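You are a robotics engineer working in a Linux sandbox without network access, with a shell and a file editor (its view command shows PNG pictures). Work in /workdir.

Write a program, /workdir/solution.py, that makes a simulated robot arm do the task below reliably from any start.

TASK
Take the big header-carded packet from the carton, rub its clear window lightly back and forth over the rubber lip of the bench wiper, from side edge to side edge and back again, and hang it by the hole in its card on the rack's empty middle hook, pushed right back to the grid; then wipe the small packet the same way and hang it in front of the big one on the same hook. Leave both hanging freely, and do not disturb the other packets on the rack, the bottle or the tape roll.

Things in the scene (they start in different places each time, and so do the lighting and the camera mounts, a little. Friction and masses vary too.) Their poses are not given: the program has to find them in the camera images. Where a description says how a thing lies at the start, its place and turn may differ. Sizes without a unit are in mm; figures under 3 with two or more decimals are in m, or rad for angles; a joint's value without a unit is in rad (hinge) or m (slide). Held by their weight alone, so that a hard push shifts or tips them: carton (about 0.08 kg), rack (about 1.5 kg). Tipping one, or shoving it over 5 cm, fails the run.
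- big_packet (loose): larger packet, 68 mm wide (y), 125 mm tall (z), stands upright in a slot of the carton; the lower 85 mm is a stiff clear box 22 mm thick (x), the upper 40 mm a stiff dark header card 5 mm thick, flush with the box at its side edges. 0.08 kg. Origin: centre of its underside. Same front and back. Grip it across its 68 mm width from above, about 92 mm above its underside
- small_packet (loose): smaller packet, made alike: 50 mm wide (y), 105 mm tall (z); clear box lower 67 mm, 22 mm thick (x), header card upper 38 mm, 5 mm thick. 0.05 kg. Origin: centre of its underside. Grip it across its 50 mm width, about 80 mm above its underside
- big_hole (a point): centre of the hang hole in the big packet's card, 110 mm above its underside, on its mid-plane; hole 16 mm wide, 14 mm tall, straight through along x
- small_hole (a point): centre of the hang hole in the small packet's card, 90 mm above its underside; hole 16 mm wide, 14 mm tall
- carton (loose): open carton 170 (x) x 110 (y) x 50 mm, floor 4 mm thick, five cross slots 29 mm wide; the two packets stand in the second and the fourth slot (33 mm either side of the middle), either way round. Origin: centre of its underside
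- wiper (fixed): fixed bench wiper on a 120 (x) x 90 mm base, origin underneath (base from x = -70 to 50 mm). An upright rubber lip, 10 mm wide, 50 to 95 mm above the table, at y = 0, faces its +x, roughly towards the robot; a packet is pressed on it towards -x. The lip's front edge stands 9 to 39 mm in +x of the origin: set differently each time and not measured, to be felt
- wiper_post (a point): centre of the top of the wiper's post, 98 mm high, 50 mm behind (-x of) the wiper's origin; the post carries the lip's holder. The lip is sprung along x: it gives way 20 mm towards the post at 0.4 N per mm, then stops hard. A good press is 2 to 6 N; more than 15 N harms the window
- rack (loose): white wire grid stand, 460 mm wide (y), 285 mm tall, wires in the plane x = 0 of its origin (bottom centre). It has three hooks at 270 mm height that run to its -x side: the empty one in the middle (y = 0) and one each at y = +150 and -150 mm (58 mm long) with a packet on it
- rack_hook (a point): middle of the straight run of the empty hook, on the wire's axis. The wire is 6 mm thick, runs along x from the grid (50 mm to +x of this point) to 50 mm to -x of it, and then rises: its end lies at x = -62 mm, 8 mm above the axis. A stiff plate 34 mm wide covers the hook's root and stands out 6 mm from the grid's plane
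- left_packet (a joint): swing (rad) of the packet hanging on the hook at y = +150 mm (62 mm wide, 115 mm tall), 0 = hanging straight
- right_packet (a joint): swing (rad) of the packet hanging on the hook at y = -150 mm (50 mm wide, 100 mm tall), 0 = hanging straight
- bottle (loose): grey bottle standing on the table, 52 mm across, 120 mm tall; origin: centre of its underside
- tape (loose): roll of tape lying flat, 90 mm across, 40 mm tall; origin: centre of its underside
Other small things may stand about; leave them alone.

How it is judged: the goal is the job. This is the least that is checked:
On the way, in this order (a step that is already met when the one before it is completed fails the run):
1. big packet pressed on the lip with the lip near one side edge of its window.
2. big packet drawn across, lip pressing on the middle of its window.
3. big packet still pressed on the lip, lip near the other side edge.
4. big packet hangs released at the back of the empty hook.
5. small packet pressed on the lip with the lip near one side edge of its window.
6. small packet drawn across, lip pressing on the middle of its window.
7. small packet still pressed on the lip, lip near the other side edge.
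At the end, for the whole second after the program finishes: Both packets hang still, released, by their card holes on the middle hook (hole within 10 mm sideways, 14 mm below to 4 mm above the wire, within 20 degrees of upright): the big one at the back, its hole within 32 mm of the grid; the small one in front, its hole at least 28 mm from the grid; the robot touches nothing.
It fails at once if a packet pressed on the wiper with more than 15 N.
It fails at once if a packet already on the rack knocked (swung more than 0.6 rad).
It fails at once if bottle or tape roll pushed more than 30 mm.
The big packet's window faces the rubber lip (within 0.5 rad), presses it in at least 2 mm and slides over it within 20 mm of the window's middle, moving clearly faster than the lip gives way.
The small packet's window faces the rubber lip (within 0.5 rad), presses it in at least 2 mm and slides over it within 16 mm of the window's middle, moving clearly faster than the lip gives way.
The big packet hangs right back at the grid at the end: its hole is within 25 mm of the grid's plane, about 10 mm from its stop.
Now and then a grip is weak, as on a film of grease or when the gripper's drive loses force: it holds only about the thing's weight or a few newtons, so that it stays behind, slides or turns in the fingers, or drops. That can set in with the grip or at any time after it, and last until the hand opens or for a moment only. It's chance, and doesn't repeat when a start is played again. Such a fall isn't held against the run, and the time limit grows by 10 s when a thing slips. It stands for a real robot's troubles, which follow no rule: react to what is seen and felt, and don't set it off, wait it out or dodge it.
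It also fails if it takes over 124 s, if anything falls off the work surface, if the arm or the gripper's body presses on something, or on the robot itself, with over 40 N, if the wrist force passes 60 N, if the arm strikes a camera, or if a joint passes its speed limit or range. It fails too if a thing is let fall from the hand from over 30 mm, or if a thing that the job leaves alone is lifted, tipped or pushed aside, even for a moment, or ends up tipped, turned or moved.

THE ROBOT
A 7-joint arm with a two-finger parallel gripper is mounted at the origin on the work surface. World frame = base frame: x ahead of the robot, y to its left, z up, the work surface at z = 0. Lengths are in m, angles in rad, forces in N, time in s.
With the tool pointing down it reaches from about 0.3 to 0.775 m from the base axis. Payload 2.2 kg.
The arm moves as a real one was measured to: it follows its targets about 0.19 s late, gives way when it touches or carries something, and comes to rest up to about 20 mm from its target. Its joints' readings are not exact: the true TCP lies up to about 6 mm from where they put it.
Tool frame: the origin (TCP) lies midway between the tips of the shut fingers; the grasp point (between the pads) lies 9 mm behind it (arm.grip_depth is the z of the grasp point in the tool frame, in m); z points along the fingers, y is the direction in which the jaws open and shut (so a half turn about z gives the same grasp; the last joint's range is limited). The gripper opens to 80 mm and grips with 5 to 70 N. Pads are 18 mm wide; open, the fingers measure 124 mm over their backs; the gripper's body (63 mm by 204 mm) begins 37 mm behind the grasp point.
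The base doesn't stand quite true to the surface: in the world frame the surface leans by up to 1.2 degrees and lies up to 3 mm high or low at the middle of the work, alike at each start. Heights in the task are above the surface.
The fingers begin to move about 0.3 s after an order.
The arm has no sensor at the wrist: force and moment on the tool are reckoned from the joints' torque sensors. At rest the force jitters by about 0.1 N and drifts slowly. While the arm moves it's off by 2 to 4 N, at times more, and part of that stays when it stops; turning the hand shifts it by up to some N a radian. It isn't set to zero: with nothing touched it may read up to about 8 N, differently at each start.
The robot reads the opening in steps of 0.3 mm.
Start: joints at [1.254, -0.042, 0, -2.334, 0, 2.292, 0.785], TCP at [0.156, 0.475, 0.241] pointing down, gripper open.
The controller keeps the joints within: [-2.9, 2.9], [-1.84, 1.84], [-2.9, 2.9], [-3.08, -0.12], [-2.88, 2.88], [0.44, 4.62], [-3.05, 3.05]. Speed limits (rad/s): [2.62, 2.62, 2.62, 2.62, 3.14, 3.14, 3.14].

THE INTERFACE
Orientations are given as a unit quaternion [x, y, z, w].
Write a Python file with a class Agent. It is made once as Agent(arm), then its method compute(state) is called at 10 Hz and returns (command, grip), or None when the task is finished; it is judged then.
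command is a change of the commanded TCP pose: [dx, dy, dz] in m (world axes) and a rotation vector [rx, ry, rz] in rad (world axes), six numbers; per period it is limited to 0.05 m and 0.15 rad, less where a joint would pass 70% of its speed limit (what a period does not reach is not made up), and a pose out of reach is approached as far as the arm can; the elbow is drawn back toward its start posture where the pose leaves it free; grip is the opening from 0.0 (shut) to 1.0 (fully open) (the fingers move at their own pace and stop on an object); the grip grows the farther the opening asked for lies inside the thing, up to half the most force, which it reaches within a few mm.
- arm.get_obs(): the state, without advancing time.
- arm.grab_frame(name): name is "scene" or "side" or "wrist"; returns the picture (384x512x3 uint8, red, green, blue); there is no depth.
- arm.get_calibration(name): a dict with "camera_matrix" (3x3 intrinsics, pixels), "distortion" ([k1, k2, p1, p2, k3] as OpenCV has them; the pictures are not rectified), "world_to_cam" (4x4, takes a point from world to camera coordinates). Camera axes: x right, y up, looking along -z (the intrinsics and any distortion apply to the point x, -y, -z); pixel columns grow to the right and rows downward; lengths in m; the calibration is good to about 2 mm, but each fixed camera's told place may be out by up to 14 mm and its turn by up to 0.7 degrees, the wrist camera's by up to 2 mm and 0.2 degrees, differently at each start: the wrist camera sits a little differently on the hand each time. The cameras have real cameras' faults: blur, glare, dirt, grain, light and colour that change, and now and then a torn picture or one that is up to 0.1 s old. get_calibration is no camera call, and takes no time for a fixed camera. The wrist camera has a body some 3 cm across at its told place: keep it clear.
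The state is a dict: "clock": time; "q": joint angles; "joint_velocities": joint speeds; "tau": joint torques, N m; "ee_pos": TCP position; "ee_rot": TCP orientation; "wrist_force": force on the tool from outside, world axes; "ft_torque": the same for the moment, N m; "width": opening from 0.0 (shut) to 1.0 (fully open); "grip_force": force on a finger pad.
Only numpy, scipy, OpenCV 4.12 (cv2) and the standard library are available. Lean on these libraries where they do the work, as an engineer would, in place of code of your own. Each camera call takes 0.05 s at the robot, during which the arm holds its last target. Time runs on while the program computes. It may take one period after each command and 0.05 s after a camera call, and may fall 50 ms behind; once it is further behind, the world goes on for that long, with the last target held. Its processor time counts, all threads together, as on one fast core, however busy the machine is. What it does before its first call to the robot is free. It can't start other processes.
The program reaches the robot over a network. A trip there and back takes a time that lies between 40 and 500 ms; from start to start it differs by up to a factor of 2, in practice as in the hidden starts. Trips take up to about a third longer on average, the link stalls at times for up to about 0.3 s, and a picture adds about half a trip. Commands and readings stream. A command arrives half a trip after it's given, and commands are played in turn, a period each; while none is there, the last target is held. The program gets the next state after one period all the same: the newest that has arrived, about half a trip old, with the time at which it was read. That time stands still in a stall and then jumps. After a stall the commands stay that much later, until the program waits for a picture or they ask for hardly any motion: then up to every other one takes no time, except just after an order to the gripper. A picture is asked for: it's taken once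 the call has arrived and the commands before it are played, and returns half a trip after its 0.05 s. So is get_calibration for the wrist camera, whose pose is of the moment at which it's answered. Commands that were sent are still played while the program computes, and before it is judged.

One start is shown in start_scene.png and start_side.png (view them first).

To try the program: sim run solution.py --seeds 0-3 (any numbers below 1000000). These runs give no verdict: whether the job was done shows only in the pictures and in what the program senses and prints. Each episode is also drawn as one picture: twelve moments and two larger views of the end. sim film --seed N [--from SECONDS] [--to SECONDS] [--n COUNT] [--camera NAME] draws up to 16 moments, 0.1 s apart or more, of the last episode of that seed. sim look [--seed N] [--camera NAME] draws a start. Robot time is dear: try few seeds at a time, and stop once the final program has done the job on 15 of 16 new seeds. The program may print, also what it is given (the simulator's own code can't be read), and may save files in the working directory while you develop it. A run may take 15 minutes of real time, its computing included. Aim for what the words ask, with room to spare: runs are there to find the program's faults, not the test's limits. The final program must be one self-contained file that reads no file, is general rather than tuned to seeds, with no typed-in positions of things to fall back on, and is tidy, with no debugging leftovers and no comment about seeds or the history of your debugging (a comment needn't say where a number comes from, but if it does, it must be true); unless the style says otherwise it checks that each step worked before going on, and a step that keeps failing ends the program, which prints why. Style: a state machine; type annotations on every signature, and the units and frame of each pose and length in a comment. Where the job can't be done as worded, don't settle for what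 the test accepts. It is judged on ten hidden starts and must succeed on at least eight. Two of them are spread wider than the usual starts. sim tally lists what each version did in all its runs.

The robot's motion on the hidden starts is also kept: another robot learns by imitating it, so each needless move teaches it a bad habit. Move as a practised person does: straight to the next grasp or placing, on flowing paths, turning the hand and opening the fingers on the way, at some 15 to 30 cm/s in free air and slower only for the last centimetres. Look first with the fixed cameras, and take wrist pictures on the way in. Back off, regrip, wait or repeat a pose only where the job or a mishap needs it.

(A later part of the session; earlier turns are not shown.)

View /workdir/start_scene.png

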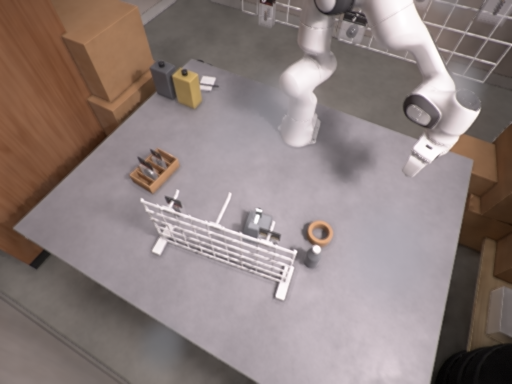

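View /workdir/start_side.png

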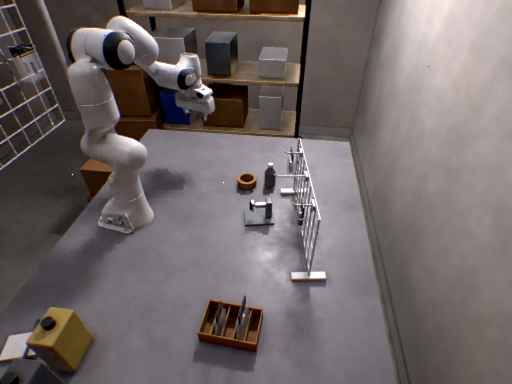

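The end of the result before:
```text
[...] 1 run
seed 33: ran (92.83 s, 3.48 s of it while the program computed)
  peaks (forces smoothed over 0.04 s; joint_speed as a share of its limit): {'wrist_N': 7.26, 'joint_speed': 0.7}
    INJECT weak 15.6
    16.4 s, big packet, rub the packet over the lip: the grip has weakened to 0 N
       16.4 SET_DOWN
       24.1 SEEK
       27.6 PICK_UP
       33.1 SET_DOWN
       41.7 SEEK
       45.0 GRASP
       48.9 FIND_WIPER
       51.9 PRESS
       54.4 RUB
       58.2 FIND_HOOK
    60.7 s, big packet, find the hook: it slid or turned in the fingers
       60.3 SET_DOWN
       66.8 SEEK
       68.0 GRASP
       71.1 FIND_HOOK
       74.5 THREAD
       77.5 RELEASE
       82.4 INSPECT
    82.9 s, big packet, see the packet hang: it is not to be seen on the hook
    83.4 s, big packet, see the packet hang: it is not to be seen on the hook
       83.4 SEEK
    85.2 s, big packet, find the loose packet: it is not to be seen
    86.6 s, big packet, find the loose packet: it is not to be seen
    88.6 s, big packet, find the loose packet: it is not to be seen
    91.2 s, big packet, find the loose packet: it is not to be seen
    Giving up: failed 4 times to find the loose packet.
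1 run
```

```bash
cd /workdir && python3 show.py r_32 | cut -c1-150; cp m.png ma.png; cp m2.png ma2.png; python3 show.py r_33 | cut -c1-150; sim film --seed 32 --from 9.3 --to 13 --n 16 --camera wrist;  sim film --seed 32 --from 50.5 --to 62 --n 16 --camera wrist
```

View /workdir/ma.png

View /workdir/ma2.png

```text
  1.6 fixed  
  1.6 fixed  
  6.2 carton sup [0.7  0.6  0.61] [  5.8  -0.6  -2.9   5.3   4.5 -22.2]
  9.4 grasped  [257.3   0.6  -1.1  -1.1  -1.2   2.8   2. ]
 13.9 loose sup [0.08] [ 576.7  -93.8   -1.6    0.8   -0.7 1000.   538.2 -157.1   -1.2]
 16.5 loose sup [0.4] [ 677.  -318.     6.  -980.7  195.6   -0.1  538.2 -497.1   -3.3]
 18.8 carton sup [0.62 0.69 0.51] [ -1.   -1.3  -0.2   0.3   9.4 -12.2]
 21.7 grasped  [259.1   0.2  -1.9  -2.   -1.    0.9  -0.2]
 24.8 held sup [0.72] [ 0.3 -2.2  0.7  1.2 -7.  -1.9]
 24.8 wiper sup [0.64 0.71] [ 10.5  12.7  -3.2  -3.9   3.9 -10.3  20.6]
 27.4 held sup [0.56] [ 0.4  0.   0.3 -2.2 26.   1.8]
 27.4 press sup [0.52 0.74] [ 7.8 50.  27.6  0.2  0.6 -0.3  3.2 14.8 13.6]
 31.2 held sup [0.59] [-0.2 -0.  -0.3 -0.2 -0.2 -1. ]
 31.2 press sup [0.56 0.78] [ 8.1 50.  27.6  0.2  0.2 -1.2  7.6 13.4 12.2]
 33.9 held sup [0.7] [ -0.   -0.1   0.2   3.  -24.   -0.7]
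 33.9 hook1 sup [0.55] [10.7 -7.8  1.8  9.   4.3  6. ]
 35.8 held sup [0.7] [ 0.   0.  -0.  -0.4  0.9 -0.3]
 35.8 hook2 sup [0.51] [-0.4 -0.2  0.3 -0.5  2.7 -0. ]
 38.9 held sup [0.66] [ 0.  -0.   0.   0.5  0.3 -0.5]
 38.9 on sup [0.53] [ -1.8   0.1   0.5   0.1  -2.    2.  -83.4   0.5 269.5]
 43.9 hungrack sup [0.55] [ 0.7 -0.4 -0.4  0.8 -0.5  0. ]
 43.9 hung sup [0.71] [-17.7   6.  266.  -22.8  -8.9   1. ]
 46.6 carton sup [0.68 0.68] [  2.5   1.6   1.1   2.9 -12.    6. ]
 49.5 grasped  [260.4   0.8  -0.9   0.1   2.9  -0.5   1.5]
 52.5 held sup [0.15] [ -1.2  -0.    9.4  -4.8 568.6   1. ]
 54.7 held sup [0.1] [ 0.2  0.2 -0.4 -2.5 31.5  2.9]
 59.5 loose sup [0.46] [ 467.1   -7.7   -3.7    2.2   -1.5 1000.   480.   -40.    -2.7]
 66.7 loose sup [0.43] [ 465.9   -3.    -2.6   -1.    -0.1 1000.   467.1   -7.7   -2.9]
 73.9 loose sup [0.36] [ 465.6   -1.8   -1.7   -0.4    0.2 1000.   465.9   -3.    -2.9]
 81.1 loose sup [0.41] [ 465.1    1.4   -3.6   -0.5   -0.7 1000.   465.6   -1.8   -2.9]
  1.4 fixed  
  1.4 fixed  
  5.8 carton sup [0.74 0.63 0.57] [  9.5   3.8  -3.1   7.9   2.4 -42. ]
  8.9 grasped  [177.4   0.6  -1.   -1.5   0.1   2.6   1.5]
 12.2 held sup [0.67] [-2.2 -1.6  0.2 -0.4 10.8 -4.4]
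 12.2 wiper sup [0.66 0.63] [ 17.    8.8   3.9  -0.    8.2   6.  -34.6]
 14.8 held sup [0.58] [ 0.3  0.   0.2  4.1 19.8 -0.6]
 14.8 press sup [0.71 0.8 ] [  9.3   0.  -28.4  -0.   -0.7  -1.9  -3.6   1.5   3.3]
 17.7 held sup [0.16] [  11.2    0.5   -9.1   -4.4 -793.6   -1.1]
 21.0 held sup [0.22] [ -3.6  -0.1   4.    3.5 465.    2.6]
 26.0 loose sup [0.63] [ 313.5  193.7   12.1  857.5 -514.5    9.   360.   320.     0.9]
 28.0 loose sup [0.64] [ 314.6  192.2   11.4  861.  -508.6    1.4  386.4  150.    -0.1]
 32.4 grasped  [1271.6   -1.1   -0.8    0.4   -2.4   -1.1    3.2]
 45.4 loose sup [0.78] [ 441.6    3.4   -1.9    0.5   -0.6 1000.   440.     0.    -0.9]
 48.9 grasped  [177.4   1.4   1.3  -1.9   0.7   6.8 -10.8]
 52.3 held sup [0.7] [  1.2  -1.1   0.5   3.5   0.4 -13. ]
 52.3 wiper sup [0.61 0.63] [16.4  0.  -1.  -0.3 -6.1 -2.5  0.8]
 54.8 held sup [0.57] [ 0.4 -0.   0.3  3.5 16.1 -4.9]
 54.8 press sup [0.7  0.78] [  9.4   0.  -30.2   0.5   0.3  -1.1   2.5   3.1   4.4]
 58.6 held sup [0.63] [-0.  -0.  -0.1  1.   3.6 -0.2]
 58.6 press sup [0.68 0.78] [  7.3   0.  -27.1   0.2  -0.3  -1.3   0.6  -3.3   0.8]
 60.7 held sup [0.43] [ -1.9  -0.3  -3.3  -5.3 187.6  10.3]
 61.3 held sup [0.53] [1.6 0.2 2.8 5.8 0.1 9.1]
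 63.9 held sup [0.58] [ 0.1  0.1  0.3 -1.1  2.7  3.6]
 68.3 loose sup [0.79] [ 521.7    0.3   -1.8    3.3   -0.9 1000.   520.     0.    -0.9]
 71.1 grasped  [179.8   0.5   0.4  -3.1  -1.9   0.4   0.9]
 73.2 held sup [0.65] [-0.7 -0.1  0.4  4.6  6.6 -6.8]
 73.2 hook1 sup [0.55] [ 6.2  2.2  2.8  8.9  4.8 17.3]
 74.9 held sup [0.65] [-0.  -0.  -0.  -0.2  3.3  1.3]
 74.9 hook2 sup [0.45] [-0.1  0.2  0.5 -0.2 -1.8  0.4]
 77.9 held sup [0.66] [-0.   0.  -0.   0.3 -0.9  0.8]
 77.9 on sup [0.46] [ -0.1   0.1  -0.6  -0.3  -0.3  -0.5 -84.9  -0.6 270.5]
 82.8 hungrack sup [0.56] [ 0.3 -0.3 -0.5  0.2 -0.5 -1.2]
 82.8 hung sup [0.59] [-20.7  11.6 264.6  -3.3 -10.8 -14.6]
 83.3 hungrack sup [0.53] [ 0.1  0.   0.4  0.2  0.1 -0.1]
 83.3 hung sup [0.65] [-15.6  -8.3 264.1  -3.2  -4.3  -2.4]
 85.2 loose sup [0.04] [ 565.6  128.1    1.1    0.3   -0.5 1000.   690.4   55.9    1.5]
 86.6 loose sup [0.32] [ 405.7  388.6   12.2  136.5 -990.6    0.3  610.4   55.9    0.9]
 88.6 loose sup [0.09] [ 697.3  156.5    1.6    0.9    0.1 1000.   690.4  225.9    2.6]
 91.2 loose sup [0.25] [ 587.2 -289.1    9.9 -930.6  -13.   365.7  690.4 -114.1    0.4]
picture: /workdir/pics/part_8_32.png
picture: /workdir/pics/part_9_32.png
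```

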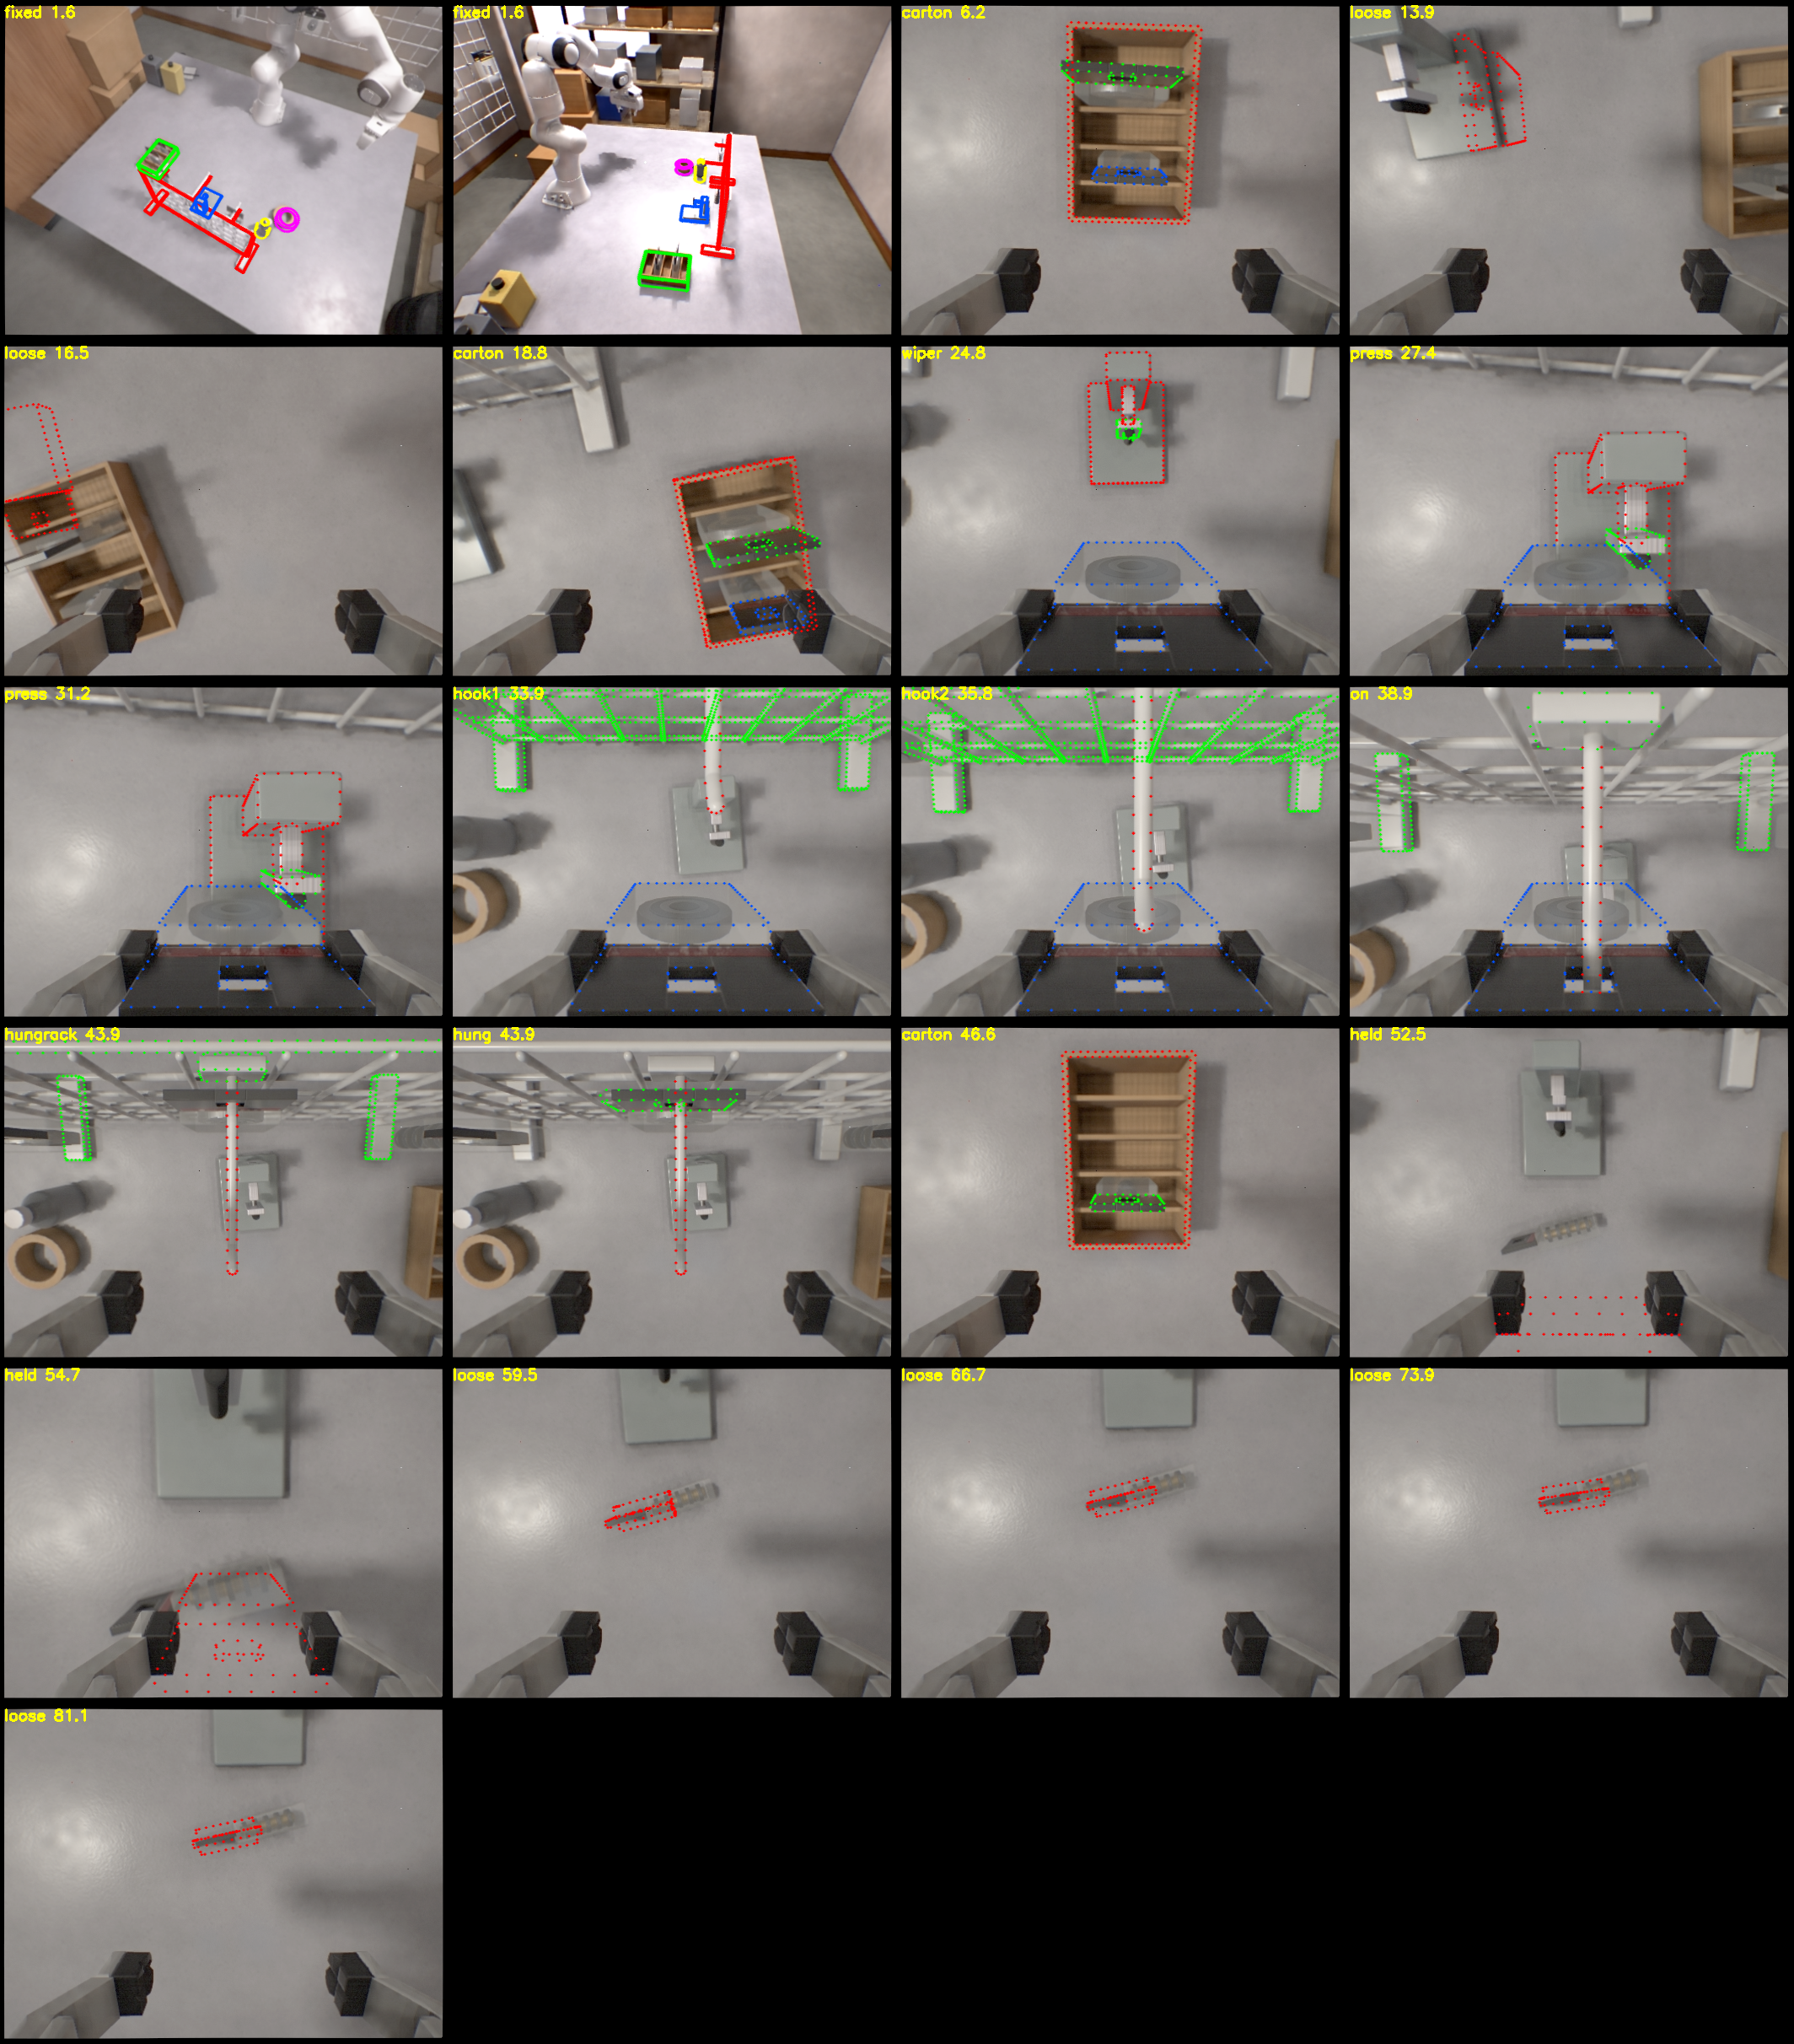

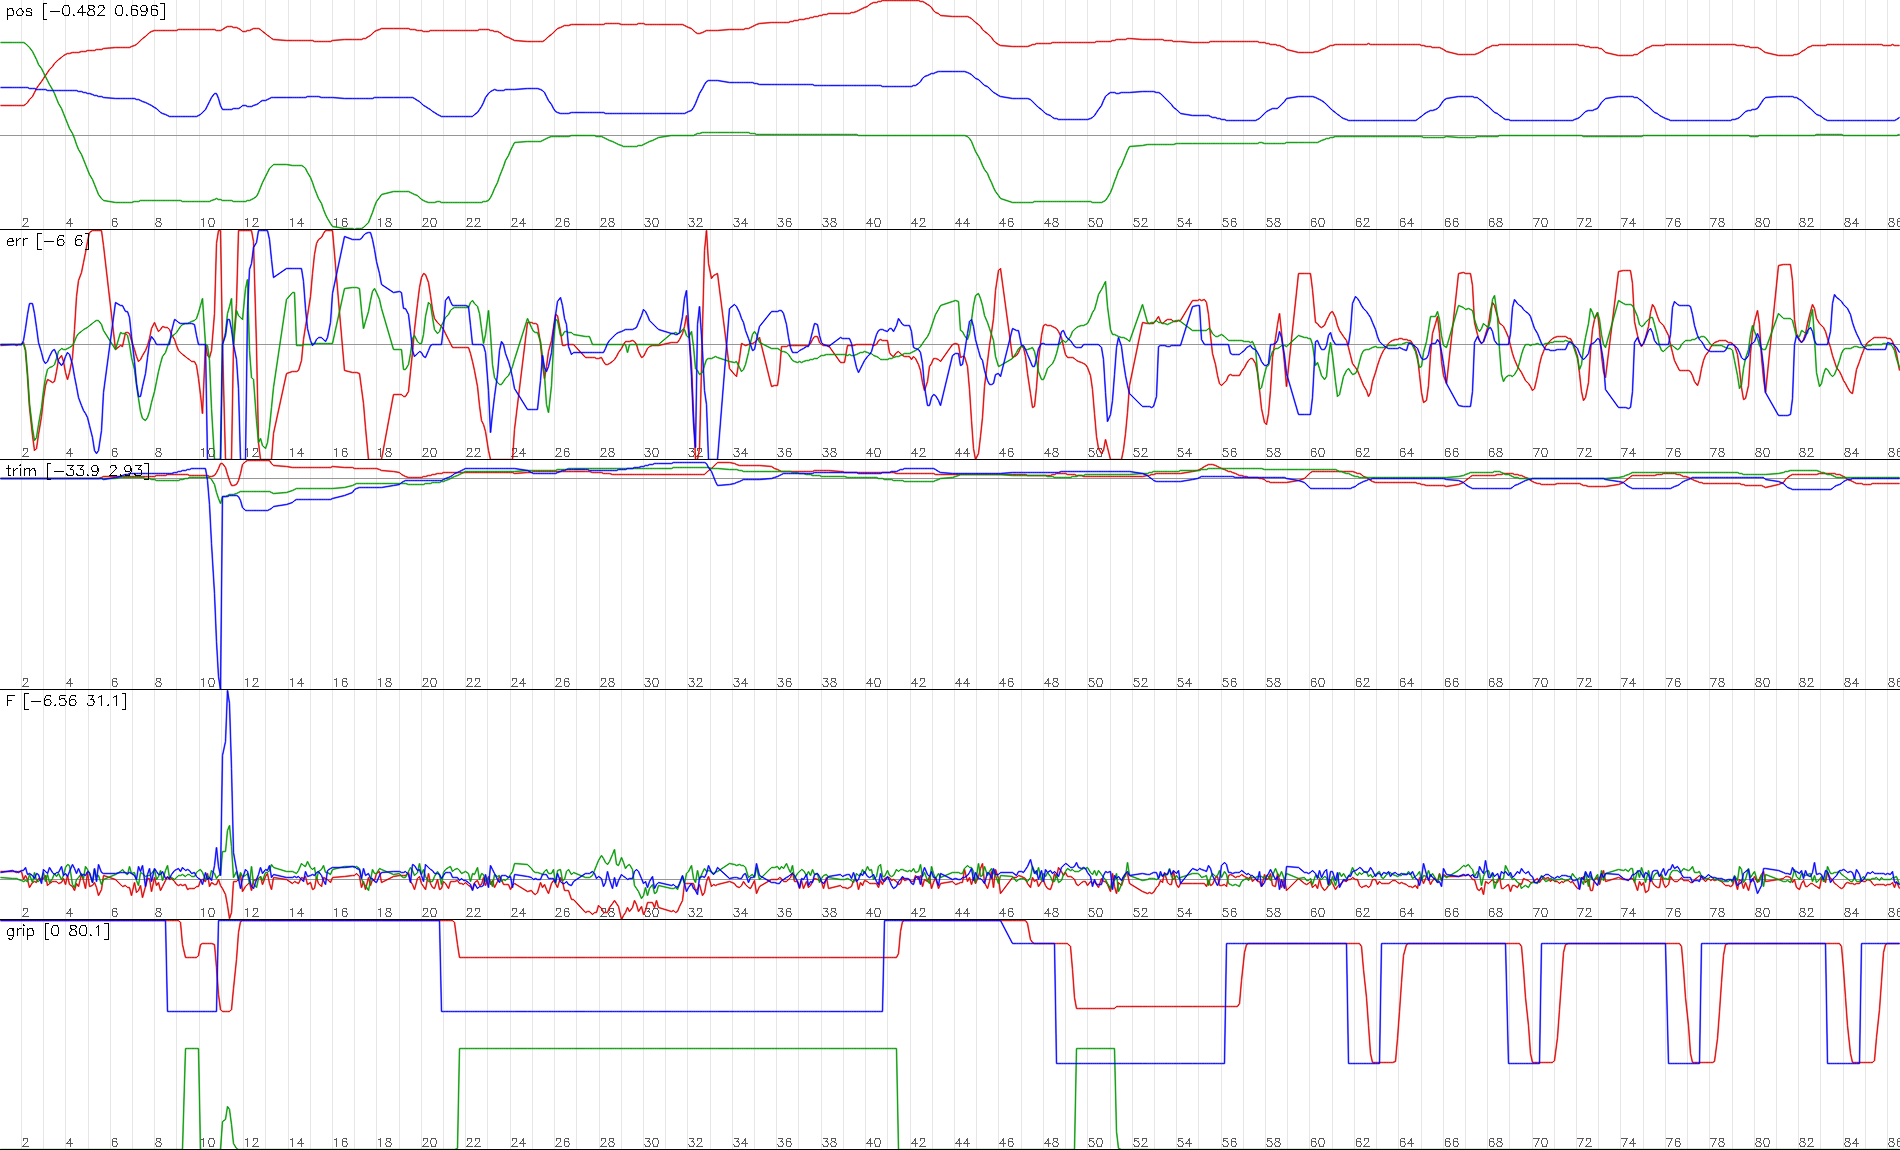

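View /workdir/m.png

View /workdir/m2.png

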